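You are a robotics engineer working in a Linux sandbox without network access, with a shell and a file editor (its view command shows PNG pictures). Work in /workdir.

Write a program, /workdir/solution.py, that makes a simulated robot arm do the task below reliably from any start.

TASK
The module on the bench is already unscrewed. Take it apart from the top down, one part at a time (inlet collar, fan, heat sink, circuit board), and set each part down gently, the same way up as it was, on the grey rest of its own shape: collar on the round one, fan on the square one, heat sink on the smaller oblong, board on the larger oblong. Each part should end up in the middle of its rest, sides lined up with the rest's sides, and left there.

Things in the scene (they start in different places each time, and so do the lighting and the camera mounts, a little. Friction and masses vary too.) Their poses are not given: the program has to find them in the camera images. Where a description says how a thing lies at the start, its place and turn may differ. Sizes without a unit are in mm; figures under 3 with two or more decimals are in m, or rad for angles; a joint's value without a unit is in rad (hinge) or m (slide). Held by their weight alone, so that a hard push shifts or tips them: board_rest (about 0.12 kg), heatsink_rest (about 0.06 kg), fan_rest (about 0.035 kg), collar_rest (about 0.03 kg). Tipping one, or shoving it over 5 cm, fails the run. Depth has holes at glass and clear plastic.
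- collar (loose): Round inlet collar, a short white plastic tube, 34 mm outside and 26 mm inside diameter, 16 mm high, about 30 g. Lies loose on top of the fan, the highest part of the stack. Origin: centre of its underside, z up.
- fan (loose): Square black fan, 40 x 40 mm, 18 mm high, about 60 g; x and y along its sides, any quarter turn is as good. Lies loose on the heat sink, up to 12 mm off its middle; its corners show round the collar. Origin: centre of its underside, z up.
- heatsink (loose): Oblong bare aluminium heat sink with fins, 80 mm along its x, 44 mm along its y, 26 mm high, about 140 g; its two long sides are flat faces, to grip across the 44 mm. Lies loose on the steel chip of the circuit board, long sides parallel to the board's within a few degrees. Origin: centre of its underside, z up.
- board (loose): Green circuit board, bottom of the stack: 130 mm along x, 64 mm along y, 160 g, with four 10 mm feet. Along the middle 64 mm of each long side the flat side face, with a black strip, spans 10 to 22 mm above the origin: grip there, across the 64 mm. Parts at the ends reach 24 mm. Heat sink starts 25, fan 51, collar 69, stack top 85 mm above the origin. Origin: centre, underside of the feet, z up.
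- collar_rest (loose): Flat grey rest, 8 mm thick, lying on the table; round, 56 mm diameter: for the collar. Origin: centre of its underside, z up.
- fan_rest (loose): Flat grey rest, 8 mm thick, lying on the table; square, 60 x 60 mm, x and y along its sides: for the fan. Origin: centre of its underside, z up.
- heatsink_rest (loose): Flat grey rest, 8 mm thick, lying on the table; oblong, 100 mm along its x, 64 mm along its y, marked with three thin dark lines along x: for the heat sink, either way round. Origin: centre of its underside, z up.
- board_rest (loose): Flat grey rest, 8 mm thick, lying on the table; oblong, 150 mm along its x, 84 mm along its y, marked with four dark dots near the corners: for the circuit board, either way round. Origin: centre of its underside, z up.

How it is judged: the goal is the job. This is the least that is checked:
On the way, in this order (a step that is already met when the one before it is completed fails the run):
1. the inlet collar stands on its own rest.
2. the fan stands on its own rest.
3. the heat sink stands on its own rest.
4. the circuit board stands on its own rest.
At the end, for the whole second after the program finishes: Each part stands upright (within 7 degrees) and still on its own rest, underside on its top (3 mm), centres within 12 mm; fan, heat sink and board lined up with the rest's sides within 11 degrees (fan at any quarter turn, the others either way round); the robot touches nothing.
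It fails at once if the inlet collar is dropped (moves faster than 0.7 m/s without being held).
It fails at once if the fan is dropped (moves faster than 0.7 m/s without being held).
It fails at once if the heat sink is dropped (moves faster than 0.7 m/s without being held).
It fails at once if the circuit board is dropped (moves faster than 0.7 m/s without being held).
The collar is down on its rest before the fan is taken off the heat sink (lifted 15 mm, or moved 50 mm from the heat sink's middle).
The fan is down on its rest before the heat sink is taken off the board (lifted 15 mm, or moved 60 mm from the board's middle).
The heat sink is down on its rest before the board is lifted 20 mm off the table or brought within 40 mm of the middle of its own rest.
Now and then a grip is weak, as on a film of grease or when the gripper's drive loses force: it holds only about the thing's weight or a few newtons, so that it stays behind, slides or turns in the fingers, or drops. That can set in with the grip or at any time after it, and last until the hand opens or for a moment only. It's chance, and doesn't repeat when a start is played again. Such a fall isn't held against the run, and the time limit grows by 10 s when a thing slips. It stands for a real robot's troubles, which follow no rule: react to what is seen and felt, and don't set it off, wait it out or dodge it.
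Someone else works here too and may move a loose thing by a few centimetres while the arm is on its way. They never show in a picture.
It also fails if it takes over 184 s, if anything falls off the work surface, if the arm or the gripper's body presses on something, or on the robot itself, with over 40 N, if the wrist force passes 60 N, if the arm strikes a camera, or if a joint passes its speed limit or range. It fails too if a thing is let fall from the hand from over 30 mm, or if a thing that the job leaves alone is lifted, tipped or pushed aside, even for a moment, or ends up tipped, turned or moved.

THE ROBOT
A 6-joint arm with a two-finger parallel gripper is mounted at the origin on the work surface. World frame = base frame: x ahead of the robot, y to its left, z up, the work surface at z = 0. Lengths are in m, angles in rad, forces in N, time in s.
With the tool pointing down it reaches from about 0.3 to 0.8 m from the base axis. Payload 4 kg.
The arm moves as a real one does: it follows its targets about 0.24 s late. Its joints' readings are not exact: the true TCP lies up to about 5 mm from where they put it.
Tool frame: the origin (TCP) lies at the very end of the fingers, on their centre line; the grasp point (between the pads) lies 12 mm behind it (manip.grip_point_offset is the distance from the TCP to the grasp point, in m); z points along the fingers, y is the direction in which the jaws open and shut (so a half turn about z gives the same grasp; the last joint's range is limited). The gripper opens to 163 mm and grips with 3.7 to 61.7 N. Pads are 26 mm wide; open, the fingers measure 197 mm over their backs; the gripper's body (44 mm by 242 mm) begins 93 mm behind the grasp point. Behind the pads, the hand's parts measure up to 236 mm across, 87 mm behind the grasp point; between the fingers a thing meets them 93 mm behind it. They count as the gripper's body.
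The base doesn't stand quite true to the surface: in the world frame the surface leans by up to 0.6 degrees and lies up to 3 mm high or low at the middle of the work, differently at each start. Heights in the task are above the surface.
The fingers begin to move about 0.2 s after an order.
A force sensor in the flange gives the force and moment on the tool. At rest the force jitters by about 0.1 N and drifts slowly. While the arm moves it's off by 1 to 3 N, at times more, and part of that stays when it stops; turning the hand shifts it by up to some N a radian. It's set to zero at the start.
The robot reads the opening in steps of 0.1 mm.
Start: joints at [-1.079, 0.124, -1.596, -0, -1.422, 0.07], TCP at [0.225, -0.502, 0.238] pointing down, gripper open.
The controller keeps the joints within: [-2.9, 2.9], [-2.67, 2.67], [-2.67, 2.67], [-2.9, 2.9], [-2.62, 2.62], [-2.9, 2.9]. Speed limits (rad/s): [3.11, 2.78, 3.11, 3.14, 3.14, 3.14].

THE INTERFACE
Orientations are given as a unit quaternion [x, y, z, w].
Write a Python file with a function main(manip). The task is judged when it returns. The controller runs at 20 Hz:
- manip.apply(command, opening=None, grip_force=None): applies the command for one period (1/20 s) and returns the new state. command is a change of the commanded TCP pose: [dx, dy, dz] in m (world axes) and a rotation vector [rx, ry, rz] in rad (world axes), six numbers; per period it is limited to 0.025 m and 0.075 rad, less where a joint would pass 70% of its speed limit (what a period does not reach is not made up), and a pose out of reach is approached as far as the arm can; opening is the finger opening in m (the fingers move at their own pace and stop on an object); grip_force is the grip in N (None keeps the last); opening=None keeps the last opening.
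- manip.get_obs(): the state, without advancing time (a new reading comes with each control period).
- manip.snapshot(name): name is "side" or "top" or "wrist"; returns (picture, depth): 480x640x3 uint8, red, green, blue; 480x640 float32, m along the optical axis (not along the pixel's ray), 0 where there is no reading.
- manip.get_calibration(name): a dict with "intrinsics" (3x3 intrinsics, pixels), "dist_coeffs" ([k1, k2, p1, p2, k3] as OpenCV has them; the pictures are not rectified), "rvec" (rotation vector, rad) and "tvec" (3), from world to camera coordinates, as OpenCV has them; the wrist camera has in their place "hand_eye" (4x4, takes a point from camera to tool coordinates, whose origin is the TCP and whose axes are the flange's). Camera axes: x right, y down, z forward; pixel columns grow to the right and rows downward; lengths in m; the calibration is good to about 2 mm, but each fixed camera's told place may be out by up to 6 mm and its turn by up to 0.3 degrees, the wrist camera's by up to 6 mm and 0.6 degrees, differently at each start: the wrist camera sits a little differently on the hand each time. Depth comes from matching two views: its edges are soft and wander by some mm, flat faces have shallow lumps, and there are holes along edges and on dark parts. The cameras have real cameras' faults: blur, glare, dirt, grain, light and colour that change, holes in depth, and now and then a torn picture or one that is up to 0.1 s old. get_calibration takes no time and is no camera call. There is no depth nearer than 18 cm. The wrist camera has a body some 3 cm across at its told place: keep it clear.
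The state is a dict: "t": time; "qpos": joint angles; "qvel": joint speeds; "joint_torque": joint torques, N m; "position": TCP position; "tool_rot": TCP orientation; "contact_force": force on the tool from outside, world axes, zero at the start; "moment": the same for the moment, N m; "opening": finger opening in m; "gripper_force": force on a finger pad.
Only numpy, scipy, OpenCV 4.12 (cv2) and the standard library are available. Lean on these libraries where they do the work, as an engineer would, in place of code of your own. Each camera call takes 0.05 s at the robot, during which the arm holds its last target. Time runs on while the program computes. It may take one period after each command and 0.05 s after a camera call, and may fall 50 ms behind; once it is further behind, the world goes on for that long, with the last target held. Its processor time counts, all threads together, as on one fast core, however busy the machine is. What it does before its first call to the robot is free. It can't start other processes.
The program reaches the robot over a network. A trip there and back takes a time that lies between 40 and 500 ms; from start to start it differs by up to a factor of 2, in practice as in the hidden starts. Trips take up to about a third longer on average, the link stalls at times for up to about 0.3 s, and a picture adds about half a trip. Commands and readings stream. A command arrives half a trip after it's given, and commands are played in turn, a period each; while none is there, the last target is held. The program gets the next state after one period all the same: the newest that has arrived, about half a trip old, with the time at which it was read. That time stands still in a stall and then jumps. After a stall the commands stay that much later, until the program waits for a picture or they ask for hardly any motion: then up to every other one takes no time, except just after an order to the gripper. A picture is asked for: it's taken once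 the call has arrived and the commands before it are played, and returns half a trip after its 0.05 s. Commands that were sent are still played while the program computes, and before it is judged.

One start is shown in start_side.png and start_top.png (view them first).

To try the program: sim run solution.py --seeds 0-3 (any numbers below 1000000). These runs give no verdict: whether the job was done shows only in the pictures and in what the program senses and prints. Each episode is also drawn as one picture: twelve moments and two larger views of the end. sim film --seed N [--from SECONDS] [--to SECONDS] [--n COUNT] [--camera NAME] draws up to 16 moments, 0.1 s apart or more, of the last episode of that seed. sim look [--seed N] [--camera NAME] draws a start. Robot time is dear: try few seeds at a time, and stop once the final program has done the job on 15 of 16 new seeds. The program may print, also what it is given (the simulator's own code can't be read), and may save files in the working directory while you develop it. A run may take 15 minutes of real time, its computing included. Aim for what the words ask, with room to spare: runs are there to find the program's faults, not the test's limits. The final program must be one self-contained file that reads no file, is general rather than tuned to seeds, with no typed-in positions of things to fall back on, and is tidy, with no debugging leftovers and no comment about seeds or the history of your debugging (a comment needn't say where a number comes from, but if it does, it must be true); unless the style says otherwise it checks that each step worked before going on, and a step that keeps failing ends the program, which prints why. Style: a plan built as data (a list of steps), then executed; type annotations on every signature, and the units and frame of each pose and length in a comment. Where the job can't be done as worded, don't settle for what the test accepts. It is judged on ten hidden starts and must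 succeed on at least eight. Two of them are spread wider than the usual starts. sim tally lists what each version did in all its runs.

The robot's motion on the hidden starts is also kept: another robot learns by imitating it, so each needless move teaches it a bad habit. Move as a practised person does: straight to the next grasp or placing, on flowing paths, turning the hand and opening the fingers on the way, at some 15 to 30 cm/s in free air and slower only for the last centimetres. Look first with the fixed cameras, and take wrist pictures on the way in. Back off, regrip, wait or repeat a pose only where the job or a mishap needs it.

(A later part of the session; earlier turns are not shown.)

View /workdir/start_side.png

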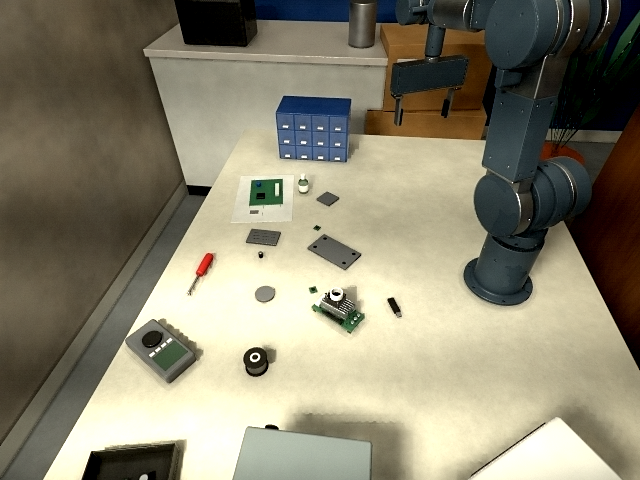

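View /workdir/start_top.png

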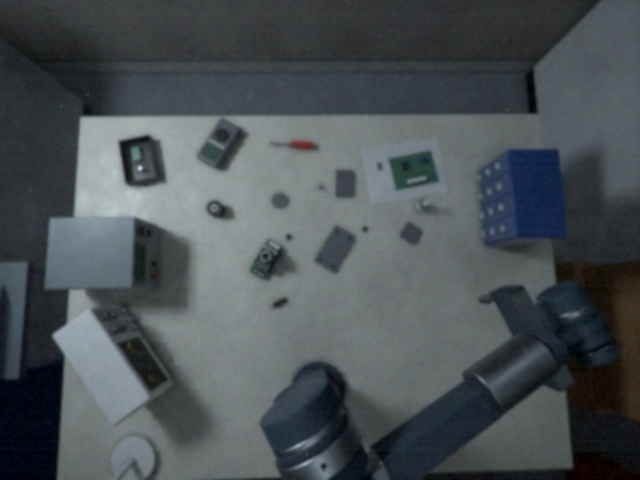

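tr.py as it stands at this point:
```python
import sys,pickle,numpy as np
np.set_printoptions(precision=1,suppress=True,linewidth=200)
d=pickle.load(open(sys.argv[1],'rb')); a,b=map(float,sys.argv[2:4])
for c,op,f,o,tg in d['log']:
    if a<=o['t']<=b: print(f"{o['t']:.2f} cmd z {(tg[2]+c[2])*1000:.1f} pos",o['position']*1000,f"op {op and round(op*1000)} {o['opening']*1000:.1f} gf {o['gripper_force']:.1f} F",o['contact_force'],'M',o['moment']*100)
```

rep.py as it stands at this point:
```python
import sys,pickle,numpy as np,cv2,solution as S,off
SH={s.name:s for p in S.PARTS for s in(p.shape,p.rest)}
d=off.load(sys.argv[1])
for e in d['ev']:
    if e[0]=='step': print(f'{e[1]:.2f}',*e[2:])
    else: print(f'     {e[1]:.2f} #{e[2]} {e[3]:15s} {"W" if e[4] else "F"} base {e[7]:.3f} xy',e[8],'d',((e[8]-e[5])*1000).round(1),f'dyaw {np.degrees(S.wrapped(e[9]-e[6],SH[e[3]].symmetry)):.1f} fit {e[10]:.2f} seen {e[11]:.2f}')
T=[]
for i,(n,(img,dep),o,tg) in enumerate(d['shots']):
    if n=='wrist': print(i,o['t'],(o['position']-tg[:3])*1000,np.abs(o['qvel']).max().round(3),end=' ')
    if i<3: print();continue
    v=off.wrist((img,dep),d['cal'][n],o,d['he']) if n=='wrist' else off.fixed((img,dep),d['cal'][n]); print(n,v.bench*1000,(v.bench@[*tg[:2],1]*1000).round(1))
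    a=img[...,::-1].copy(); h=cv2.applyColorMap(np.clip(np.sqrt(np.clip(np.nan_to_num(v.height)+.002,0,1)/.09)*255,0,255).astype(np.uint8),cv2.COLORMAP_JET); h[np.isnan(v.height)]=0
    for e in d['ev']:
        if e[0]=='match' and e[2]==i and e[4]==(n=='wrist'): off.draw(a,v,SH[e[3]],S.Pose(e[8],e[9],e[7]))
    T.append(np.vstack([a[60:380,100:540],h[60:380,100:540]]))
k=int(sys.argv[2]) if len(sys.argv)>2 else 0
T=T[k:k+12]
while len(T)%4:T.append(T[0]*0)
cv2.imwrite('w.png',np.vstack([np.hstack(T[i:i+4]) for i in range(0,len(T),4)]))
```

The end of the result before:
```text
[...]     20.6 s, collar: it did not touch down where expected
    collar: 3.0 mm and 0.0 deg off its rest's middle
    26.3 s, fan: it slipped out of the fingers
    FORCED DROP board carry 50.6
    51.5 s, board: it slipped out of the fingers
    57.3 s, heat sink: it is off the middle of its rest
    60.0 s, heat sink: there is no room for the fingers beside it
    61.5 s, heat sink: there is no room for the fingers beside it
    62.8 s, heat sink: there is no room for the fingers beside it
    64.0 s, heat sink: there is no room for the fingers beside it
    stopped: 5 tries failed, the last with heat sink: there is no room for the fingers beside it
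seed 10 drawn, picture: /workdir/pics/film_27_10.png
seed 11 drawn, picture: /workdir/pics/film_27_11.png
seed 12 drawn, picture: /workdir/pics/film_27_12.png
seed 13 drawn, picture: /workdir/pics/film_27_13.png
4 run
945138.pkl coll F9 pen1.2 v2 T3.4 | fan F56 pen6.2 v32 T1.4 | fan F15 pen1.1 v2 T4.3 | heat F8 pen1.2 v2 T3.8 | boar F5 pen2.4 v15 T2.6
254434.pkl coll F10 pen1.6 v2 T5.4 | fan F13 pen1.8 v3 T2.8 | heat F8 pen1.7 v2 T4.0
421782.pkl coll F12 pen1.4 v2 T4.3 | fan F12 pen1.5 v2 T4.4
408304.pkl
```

```bash
cd /workdir; python3 tr.py rec/r22290199408304.pkl 10.7 12.1; echo;  python3 tr.py rec/r22290063421782.pkl 41.2 42.3;echo;  python3 tr.py rec/r22290126945138.pkl 22.6 23.8; python3 rep.py rec/r22290203254434.pkl 0 | grep -v "fit 0.[0-4]"; cp w.png w1.png;  python3 rep.py rec/r22290203254434.pkl 12 >/dev/null
```

View /workdir/w.png

```text
10.72 cmd z 61.8 pos [410.6 -21.9  65.8] op 0.0 33.9 gf 10.0 F [ 0.4  0.2 -0. ] M [0.9 0.5 1.7]
10.77 cmd z 59.2 pos [410.6 -22.   65.8] op 0.0 33.9 gf 10.0 F [ 0.3  0.2 -0.3] M [-1.7 -0.3 -0.5]
10.82 cmd z 55.8 pos [410.6 -22.1  65.8] op 0.0 33.9 gf 10.0 F [ 0.2 -0.1 -0.2] M [-0.1  0.7  0.6]
10.87 cmd z 51.9 pos [410.6 -22.2  65.7] op 0.0 33.9 gf 10.0 F [ 0.1  0.1 -0.2] M [ 1.4 -1.3  0.8]
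10.92 cmd z 47.7 pos [410.6 -22.3  65.7] op 0.0 33.9 gf 10.0 F [ 0.2  0.  -0.6] M [1.  0.5 0.7]
10.97 cmd z 43.4 pos [410.8 -22.7  65.7] op 0.0 33.9 gf 10.0 F [0.4 0.3 0.2] M [2.6 1.8 0.4]
11.02 cmd z 39.1 pos [411.  -23.7  65.5] op 0.0 33.9 gf 10.0 F [-0. -0. -0.] M [ 3.1 -0.2 -1. ]
11.07 cmd z 34.9 pos [411.2 -25.2  64.4] op 40 33.9 gf 10.0 F [-0.5  0.5  0.5] M [2.  1.9 0. ]
11.12 cmd z 30.9 pos [412.1 -27.5  62.9] op 40 33.9 gf 10.0 F [-0.5  0.3 -0.4] M [ 2.2  4.2 -0.5]
11.17 cmd z 27.3 pos [414.  -30.3  61. ] op 40 33.9 gf 10.0 F [-0.5  0.6  0.2] M [ 0.9  2.4 -0.4]
11.22 cmd z 24.2 pos [416.3 -33.3  58.6] op 40 33.9 gf 10.0 F [-0.1 -0.4  0.7] M [ 0.1 -0.8 -0.6]
11.27 cmd z 21.8 pos [418.5 -36.2  55.6] op 0.0 33.9 gf 10.0 F [ 0.7 -0.4  0.1] M [-2.8 -2.   0.8]
11.32 cmd z 20.1 pos [420.  -38.6  52. ] op 0.0 33.9 gf 10.0 F [ 0.3 -0.4  0.5] M [-3.  -2.9  1.4]
11.37 cmd z 18.9 pos [421.  -40.5  48. ] op 0.0 33.9 gf 10.0 F [ 0.  -0.1  0. ] M [-2.6 -1.5 -0.6]
11.42 cmd z 18.1 pos [421.5 -41.8  44. ] op 0.0 33.9 gf 10.0 F [-0.8 -0.4 -0.7] M [-1.8  1.5 -0.3]
11.47 cmd z 17.3 pos [422.4 -42.6  40.4] op 0.0 34.2 gf 2.8 F [-0.1 -0.  -0.6] M [-2.1  2.  -0.4]
11.52 cmd z 16.5 pos [423.4 -43.2  37.2] op 0.0 37.7 gf 0.0 F [ 0.2 -0.1  0.3] M [-0.8  1.   0.2]
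11.57 cmd z 15.7 pos [424.4 -43.5  34.3] op 0.0 39.1 gf 0.0 F [-0.4  0.1  0.2] M [-0.5 -0.4  0. ]
11.62 cmd z 14.9 pos [425.2 -43.7  31.6] op 0.0 39.6 gf 0.0 F [0.4 0.2 0.2] M [-2.  -1.5 -0.2]
11.67 cmd z 14.2 pos [425.4 -43.8  28.9] op 0.0 39.6 gf 0.0 F [ 0.1 -0.1 -0. ] M [-0.2 -1.5  0.7]
11.72 cmd z 13.4 pos [425.1 -43.9  26.3] op 0.0 34.5 gf 0.0 F [ 0.3 -0.5  0.8] M [-1.6 -1.  -0.8]
11.77 cmd z 12.6 pos [424.5 -44.   24.1] op 0.0 26.2 gf 0.0 F [ 0.2 -0.1  0.6] M [ 0.5  2.4 -0.5]
11.82 cmd z 15.1 pos [424.1 -44.   22.2] op 0.0 17.0 gf 0.0 F [ 0.4 -0.3  0.4] M [-3.1  0.8 -0.7]
11.87 cmd z 22.6 pos [424.  -44.1  20.8] op 0.0 7.5 gf 0.0 F [-0.4 -0.1  0.6] M [-0.6  0.3 -0.5]
11.92 cmd z 32.6 pos [423.6 -44.2  20. ] op 0.0 2.6 gf 14.5 F [-8.4 -1.2 29.2] M [-18.8 218.1   1.8]

41.22 cmd z 49.4 pos [421.8  21.4  74.1] op 0.0 43.9 gf 18.0 F [ 0.4 -1.9 -0.7] M [4.  0.4 5.9]
41.27 cmd z 45.6 pos [421.3  21.3  73. ] op 0.0 43.9 gf 18.0 F [ 0.2 -2.4 -0.6] M [4.9 3.7 6.2]
41.31 cmd z 42.1 pos [421.1  21.3  71.8] op 50 43.9 gf 18.0 F [-0.4 -2.  -1.2] M [2.8 9.8 4.3]
41.37 cmd z 39.1 pos [423.   21.5  70.2] op 50 43.9 gf 18.0 F [-1.2 -2.3 -1.6] M [3.5 6.2 4.3]
41.41 cmd z 36.7 pos [425.8  21.6  69. ] op 50 43.9 gf 18.0 F [-0.7 -1.6 -1.2] M [6.2 0.8 2.8]
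41.46 cmd z 35.1 pos [429.5  21.3  67.2] op 50 43.9 gf 18.0 F [ 0.4 -1.6 -1. ] M [ 3.1 -1.9  5.4]
41.51 cmd z 33.9 pos [432.9  20.8  64.8] op 0.0 43.9 gf 18.0 F [ 0.2 -1.5 -0.6] M [ 2.8 -1.7  4.4]
41.57 cmd z 33.0 pos [435.9  20.1  61. ] op 0.0 43.9 gf 18.0 F [ 0.8 -2.4 -0.9] M [ 1.  -1.4  6. ]
41.62 cmd z 32.3 pos [437.5  19.5  57.3] op 0.0 43.9 gf 18.0 F [ 0.1 -2.2 -1.4] M [ 4.2 -2.6  3.8]
41.67 cmd z 31.5 pos [438.3  19.   53.4] op 0.0 43.9 gf 18.0 F [ 0.3 -2.4 -1.4] M [ 2.6 -1.5  6.7]
41.72 cmd z 30.7 pos [439.2  18.7  50. ] op 0.0 43.9 gf 18.0 F [ 0.8 -2.2 -1.4] M [3.8 1.4 6.2]
41.77 cmd z 29.9 pos [440.2  18.6  47.1] op 0.0 44.2 gf 0.1 F [ 0.  -2.5  0.1] M [-0.4  1.3  5.3]
41.82 cmd z 29.1 pos [441.2  18.5  44.6] op 0.0 47.7 gf 0.0 F [ 0.2 -1.8 -0.2] M [0.9 1.9 5.6]
41.86 cmd z 28.4 pos [442.   18.5  42.9] op 0.0 49.0 gf 0.0 F [-0.1 -2.  -0.4] M [ 5.4 -1.5  4.6]
41.92 cmd z 27.6 pos [442.9  18.5  40.8] op 0.0 49.6 gf 0.0 F [ 0.1 -2.2  0.1] M [ 3.  -1.1  4. ]
41.97 cmd z 26.8 pos [443.2  18.5  39.1] op 0.0 49.6 gf 0.0 F [ 0.2 -1.5  0.1] M [ 4.7 -1.1  6.3]
42.01 cmd z 26.0 pos [443.1  18.5  37.8] op 0.0 45.7 gf 0.0 F [ 0.4 -1.9  0.2] M [ 1.8 -0.8  7. ]
42.07 cmd z 25.2 pos [442.7  18.4  35.9] op 0.0 36.2 gf 0.0 F [ 0.5 -1.9  0.3] M [3.4 0.5 7. ]

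22.62 cmd z 54.1 pos [378.7 172.   67.9] op 0.0 40.0 gf 11.9 F [ 0.6 -0.9 -0.4] M [ 4.2  3.6 -2.9]
22.67 cmd z 49.7 pos [378.9 172.1  67.9] op 0.0 40.0 gf 11.9 F [ 0.5 -0.8 -0.5] M [ 4.2  5.2 -4.1]
22.72 cmd z 45.2 pos [379.2 172.3  67.4] op 0.0 40.0 gf 11.9 F [ 0.6 -1.2  0. ] M [ 5.   3.5 -2.9]
22.77 cmd z 40.9 pos [379.6 172.3  66.1] op 46 40.0 gf 11.9 F [-0.4 -1.1  0.3] M [ 6.6  4.  -3.4]
22.82 cmd z 36.7 pos [380.9 172.2  64.4] op 46 40.0 gf 11.9 F [ 0.2 -0.8 -0.1] M [ 4.   4.4 -1.4]
22.87 cmd z 33.0 pos [383.3 172.1  62.2] op 46 40.0 gf 11.9 F [ 0.7 -0.8 -0.1] M [ 2.9  1.9 -2.5]
22.92 cmd z 29.8 pos [386.  171.8  59.5] op 46 40.0 gf 11.9 F [ 0.5 -1.   0.2] M [ 5.1 -1.6 -1.1]
22.97 cmd z 27.3 pos [388.4 171.5  56.1] op 0.0 40.0 gf 11.9 F [ 0.7 -1.   0.2] M [ 5.5 -2.4 -1.1]
23.02 cmd z 25.5 pos [390.2 171.   52.3] op 0.0 40.0 gf 11.9 F [ 1.  -0.9  0.6] M [ 5.  -1.8 -2.8]
23.07 cmd z 24.4 pos [391.3 170.6  48.2] op 0.0 40.0 gf 11.9 F [ 0.2 -1.   0.2] M [ 5.  -4.1 -1.5]
23.12 cmd z 23.5 pos [392.2 170.3  44.3] op 0.0 41.5 gf 0.0 F [-0.1 -0.8  0.3] M [ 3.9 -1.4 -2.6]
23.17 cmd z 22.7 pos [393.3 170.3  40.9] op 0.0 44.4 gf 0.0 F [ 0.  -1.   0.1] M [ 4.2  0.5 -1.4]
23.22 cmd z 21.9 pos [394.3 170.6  38. ] op 0.0 45.5 gf 0.0 F [-0.3 -0.7  0.3] M [ 2.1  0.3 -2.4]
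23.27 cmd z 21.2 pos [395.2 170.8  35.4] op 0.0 45.8 gf 0.0 F [ 0.9 -0.5  0.9] M [ 7.6  0.  -3.4]
23.32 cmd z 20.4 pos [395.7 171.   33.1] op 0.0 44.5 gf 0.0 F [ 0.7 -0.6  0.7] M [ 6.3 -2.8 -1.7]
23.37 cmd z 19.6 pos [395.7 170.9  30.8] op 0.0 38.0 gf 0.0 F [ 0.7 -0.5  0.7] M [ 5.1 -1.5 -1.4]
23.42 cmd z 18.8 pos [395.4 170.6  28.7] op 0.0 29.3 gf 0.0 F [ 0.2 -0.7  0.1] M [ 6.5  2.4 -1.9]
23.47 cmd z 21.3 pos [395.1 170.4  27. ] op 0.0 19.9 gf 0.0 F [ 0.4 -0.7  0.2] M [ 6.3  2.  -1.6]
23.52 cmd z 28.8 pos [394.9 170.2  25.5] op 0.0 10.1 gf 0.0 F [ 0.5 -1.1  0.2] M [ 5.2  1.5 -2.1]
23.57 cmd z 38.8 pos [395.1 170.2  25. ] op 0.0 5.5 gf 20.4 F [-4.3  1.3 40.7] M [ 59.6 137.9   0.2]
23.62 cmd z 46.3 pos [395.3 170.2  24.9] op 0.0 5.5 gf 26.4 F [-7.2 -0.7 52.8] M [ 23.1 207.4   4.3]
23.67 cmd z 48.8 pos [395.4 170.2  24.9] op 0.0 5.4 gf 27.7 F [-9.1 -2.1 55.4] M [-11.  253.2   3.3]
23.72 cmd z 49.0 pos [395.4 170.2  24.9] op 0.0 5.4 gf 27.9 F [-9.8 -2.2 55.6] M [-15.5 255.5   2.4]
23.77 cmd z 49.9 pos [395.4 170.2  25. ] op 0.0 5.4 gf 21.4 F [-7.8 -2.6 42.5] M [-26.9 217.9   1.3]
0.00 0 survey collar
     1.12 #2 fan             F base 0.051 xy [ 0.564 -0.133] d [-0.8 -7.6] dyaw -3.8 fit 0.95 seen 0.48
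     1.12 #2 fan             F base 0.051 xy [0.413 0.572] d [-5.2 -9. ] dyaw 1.5 fit 0.57 seen 0.20
     1.12 #2 heat sink       F base 0.025 xy [ 0.565 -0.122] d [0.9 3.7] dyaw 5.4 fit 0.89 seen 0.43
1.93 0 reach collar
     4.85 #3 collar          W base 0.069 xy [ 0.561 -0.132] d [-3.   0.8] dyaw 0.0 fit 0.96 seen 0.51
     4.85 #3 fan             W base 0.051 xy [ 0.562 -0.132] d [-2.2  1.5] dyaw 4.8 fit 0.93 seen 0.39
4.85 52 grasp collar
5.99 75 secure collar
6.50 85 carry collar
8.57 120 reach collar
8.57 120 find_lost collar
     10.10 #5 collar          W base 0.000 xy [0.545 0.131] d [30.1 89. ] dyaw 0.0 fit 0.72 seen 0.47
     10.10 #5 collar          W base 0.004 xy [0.545 0.133] d [29.8 90.7] dyaw 0.0 fit 0.93 seen 0.80
     10.10 #5 collar          W base 0.008 xy [0.545 0.132] d [30.2 90.1] dyaw 0.0 fit 0.96 seen 0.68
     10.10 #5 collar          W base 0.012 xy [0.545 0.131] d [30.4 89.5] dyaw 0.0 fit 0.93 seen 0.55
     11.72 #6 collar          W base 0.008 xy [0.544 0.134] d [-0.9  1.6] dyaw 0.0 fit 0.96 seen 0.55
     11.72 #6 collar rest     W base 0.000 xy [0.51  0.009] d [-23.2 -27.5] dyaw 0.0 fit 0.95 seen 0.36
11.72 168 grasp collar
12.88 191 secure collar
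13.38 201 carry collar
     15.15 #7 collar rest     W base 0.000 xy [0.51  0.007] d [-0.3 -1.5] dyaw 0.0 fit 0.97 seen 0.47
15.15 230 set_down collar
20.59 339 reach collar
     21.93 #8 collar          W base 0.008 xy [0.509 0.015] d [-1.   7.6] dyaw 0.0 fit 0.97 seen 0.54
     21.93 #8 collar rest     W base 0.000 xy [0.51  0.018] d [ 0.4 10.2] dyaw 0.0 fit 0.97 seen 0.55
     21.93 #8 collar          W base 0.008 xy [0.509 0.015] d [-1.4 -2.6] dyaw 0.0 fit 0.96 seen 0.54
21.93 359 reach fan
     23.58 #9 fan             W base 0.051 xy [ 0.559 -0.134] d [-2.2 -2.2] dyaw -1.8 fit 0.92 seen 0.56
     23.62 #9 heat sink       W base 0.025 xy [ 0.563 -0.123] d [-2.3 -1.3] dyaw -1.5 fit 0.85 seen 0.58
23.62 384 grasp fan
24.78 407 confirm collar
     25.11 #10 collar rest     F base 0.000 xy [0.511 0.011] d [ 0.6 -7. ] dyaw 0.0 fit 0.67 seen 0.53
     25.11 #10 collar          F base 0.008 xy [0.507 0.014] d [-3.7  3.1] dyaw 0.0 fit 0.79 seen 0.51
25.11 407 secure fan
25.31 411 carry fan
26.26 430 reach fan
     27.68 #11 fan             W base 0.051 xy [ 0.558 -0.133] d [-1.3  0.5] dyaw -0.6 fit 0.92 seen 0.61
     27.73 #11 heat sink       W base 0.025 xy [ 0.564 -0.122] d [1.1 1.5] dyaw -0.1 fit 0.88 seen 0.51
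27.73 452 grasp fan
28.82 474 confirm collar
     29.16 #12 collar rest     F base 0.000 xy [0.51 0.01] d [ 0.4 -8.1] dyaw 0.0 fit 0.76 seen 0.57
     29.16 #12 collar          F base 0.008 xy [0.507 0.012] d [-3.4  2.9] dyaw 0.0 fit 0.75 seen 0.56
29.16 474 secure fan
29.36 478 carry fan
     31.43 #13 fan rest        W base 0.000 xy [ 0.415 -0.212] d [-3.6  0.5] dyaw -1.5 fit 0.95 seen 0.35
31.43 513 set_down fan
34.23 569 reach heat sink
     36.84 #14 heat sink       W base 0.025 xy [ 0.562 -0.122] d [-1.9 -0.7] dyaw 0.2 fit 0.87 seen 0.76
     36.91 #14 board           W base 0.000 xy [ 0.562 -0.124] d [-2.9  1.2] dyaw 1.2 fit 0.88 seen 0.54
36.91 615 grasp heat sink
38.05 638 confirm fan
     38.38 #15 fan rest        F base 0.000 xy [ 0.408 -0.238] d [ -7.4 -26.2] dyaw 1.1 fit 0.68 seen 0.53
     38.38 #15 fan             F base 0.008 xy [ 0.409 -0.218] d [ 0.9 19.9] dyaw 5.3 fit 0.72 seen 0.53
     38.69 #16 fan rest        F base 0.000 xy [ 0.419 -0.211] d [3.6 1. ] dyaw -4.0 fit 0.94 seen 0.44
     38.69 #16 fan             F base 0.008 xy [ 0.418 -0.213] d [-0.9 -1.5] dyaw 0.9 fit 0.87 seen 0.34
38.69 638 secure heat sink
38.73 639 carry heat sink
     41.39 #18 heat sink rest  W base 0.000 xy [0.551 0.144] d [-4.1  1.1] dyaw -2.3 fit 0.93 seen 0.25
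41.39 679 set_down heat sink
45.34 758 reach board
     47.71 #19 board           W base 0.000 xy [ 0.56  -0.127] d [-1.2 -2.7] dyaw -0.3 fit 0.92 seen 0.68
47.78 799 grasp board
48.98 823 confirm heat sink
     49.36 #20 heat sink       F base 0.008 xy [0.549 0.142] d [-3.6  9.7] dyaw -4.2 fit 0.50 seen 0.53
49.36 823 secure board
49.51 826 carry board
51.51 866 reach board
51.51 866 find_lost board
     53.23 #21 board           W base 0.000 xy [0.562 0.059] d [  -5.5 -121.8] dyaw -76.0 fit 0.85 seen 0.56
     53.29 #21 board           W base 0.004 xy [0.561 0.06 ] d [  -6.3 -120.5] dyaw -76.4 fit 0.86 seen 0.56
     53.36 #21 board           W base 0.008 xy [0.56  0.062] d [  -7.4 -119.3] dyaw -77.3 fit 0.78 seen 0.51
     54.88 #22 board           W base 0.004 xy [0.563 0.06 ] d [1.8 0.2] dyaw -0.5 fit 0.89 seen 0.65
54.97 913 grasp board
56.17 937 confirm heat sink
     56.17 #22 heat sink rest  W base 0.000 xy [0.552 0.144] d [ 0.5 -0.4] dyaw 0.6 fit 0.58 seen 0.69
     56.49 #23 heat sink rest  F base 0.000 xy [0.548 0.142] d [-2.7 -2.2] dyaw -30.1 fit 0.58 seen 0.69
     56.55 #23 heat sink       F base 0.008 xy [0.545 0.157] d [-2.9 15.1] dyaw 3.2 fit 0.53 seen 0.69
57.32 946 reach heat sink
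     59.99 #25 heat sink       W base 0.008 xy [0.547 0.158] d [-4.2 14. ] dyaw -24.6 fit 0.78 seen 0.66
     60.05 #25 heat sink rest  W base 0.000 xy [0.55  0.141] d [-0.8 -3.3] dyaw 4.8 fit 0.59 seen 0.74
     60.05 #25 board           W base 0.004 xy [0.56  0.062] d [-2.5  1.3] dyaw 1.2 fit 0.84 seen 0.42
     60.12 #25 heat sink rest  W base 0.000 xy [0.549 0.145] d [-1.6  1.1] dyaw -1.0 fit 0.89 seen 0.19
60.12 993 grasp heat sink
60.12 993 reach heat sink
     61.55 #26 heat sink       W base 0.008 xy [0.548 0.157] d [ 1.1 -1.2] dyaw -0.1 fit 0.82 seen 0.77
     61.61 #26 heat sink rest  W base 0.000 xy [0.552 0.14 ] d [ 0.9 -3.7] dyaw 4.4 fit 0.61 seen 0.52
     61.61 #26 board           W base 0.004 xy [0.561 0.06 ] d [ 1.1 -1.3] dyaw -0.4 fit 0.79 seen 0.45
     61.67 #26 heat sink rest  W base 0.000 xy [0.551 0.144] d [-0.1 -0.4] dyaw -0.2 fit 0.89 seen 0.19
61.67 1015 grasp heat sink
61.67 1015 reach heat sink
     62.75 #27 heat sink       W base 0.008 xy [0.548 0.156] d [ 0.6 -0.4] dyaw 0.7 fit 0.80 seen 0.81
     62.82 #27 heat sink rest  W base 0.000 xy [0.553 0.138] d [ 2.5 -6.2] dyaw 8.0 fit 0.56 seen 0.46
     62.82 #27 board           W base 0.004 xy [0.562 0.06 ] d [ 1.2 -0.3] dyaw 0.3 fit 0.78 seen 0.36
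     62.88 #27 heat sink rest  W base 0.000 xy [0.552 0.143] d [ 0.6 -0.8] dyaw -0.0 fit 0.88 seen 0.17
62.88 1030 grasp heat sink
62.88 1030 reach heat sink
     63.95 #28 heat sink       W base 0.008 xy [0.548 0.157] d [-0.8  0.2] dyaw -0.2 fit 0.81 seen 0.80
     64.01 #28 heat sink rest  W base 0.000 xy [0.552 0.138] d [ 1.5 -6.1] dyaw 7.7 fit 0.57 seen 0.50
     64.01 #28 board           W base 0.004 xy [0.562 0.06 ] d [-0.7  0.1] dyaw 0.0 fit 0.79 seen 0.38
     64.08 #28 heat sink rest  W base 0.000 xy [0.551 0.143] d [-0.4 -0.8] dyaw -0.2 fit 0.89 seen 0.19
64.08 1045 grasp heat sink
0 0.2333 [-0.004 -0.005 -0.003] 0.001 


3 4.85 [-0.72  -1.486  1.473] 0.014 wrist [-3.713 -3.194 -0.834] -2.5
4 8.575 [ 0.536 -1.57   1.078] 0.011 wrist [-4.935 -3.528  0.622] -2.1
5 10.1 [-0.195 -0.597 -0.552] 0.009 wrist [-4.394 -3.66   2.29 ] -0.0
6 11.725 [ 0.459 -0.753  2.576] 0.018 wrist [-2.724 -1.978 -0.956] -2.7
7 15.15 [0.557 0.617 0.585] 0.011 wrist [-2.975 -1.581 -0.09 ] -1.6
8 21.925 [-0.182 -0.804 -0.366] 0.009 wrist [-3.129 -1.652  1.069] -0.5
9 23.5833 [0.148 0.305 1.268] 0.009 wrist [-3.839 -2.556 -0.713] -2.5
side [-10.64    3.129   6.746] 0.4
11 27.6833 [-0.421 -0.869  1.349] 0.014 wrist [-3.071 -3.201 -0.404] -1.7
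side [-10.349   3.128   6.546] 0.4
13 31.425 [1.131 0.171 0.697] 0.02 wrist [-4.49  -0.515 -0.548] -2.2
14 36.8417 [-0.198 -0.814  1.477] 0.024 wrist [-5.138  6.596  0.338] -3.4
side [-10.499   3.049   6.651] 0.4
top [-2.115  3.24   2.55 ] 1.0
17 41.075 [ 0.058 -3.19   1.853] 0.109 wrist [-2.133  0.42  -0.701] -1.8
18 41.3917 [-0.168 -1.19   0.886] 0.009 wrist [-1.982  0.132 -0.657] -1.7
19 47.7083 [0.623 1.294 1.722] 0.035 wrist [-5.28   6.219  0.235] -3.5
side [-10.359   2.609   6.71 ] 0.6
21 52.9833 [-0.251  0.364 -0.452] 0.01 wrist [-8.279  8.458  2.863] -0.7
22 54.8833 [0.794 0.378 2.001] 0.009 wrist [-5.567  8.248 -0.153] -2.8
side [-10.376   3.357   6.628] 1.0
top [-2.465  2.67   2.595] 1.4
25 59.9917 [ 0.603 -1.349  1.438] 0.028 wrist [-5.311 -0.896 -0.557] -3.6
26 61.55 [ 1.059 -0.356  1.792] 0.024 wrist [-2.468 -2.209  0.238] -1.5
27 62.75 [-0.533  0.128 -0.155] 0.011 wrist [-2.278 -2.244  0.922] -0.7
28 63.95 [ 0.209 -0.5    0.786] 0.002 wrist [-3.227 -2.672  0.717] -1.5
```

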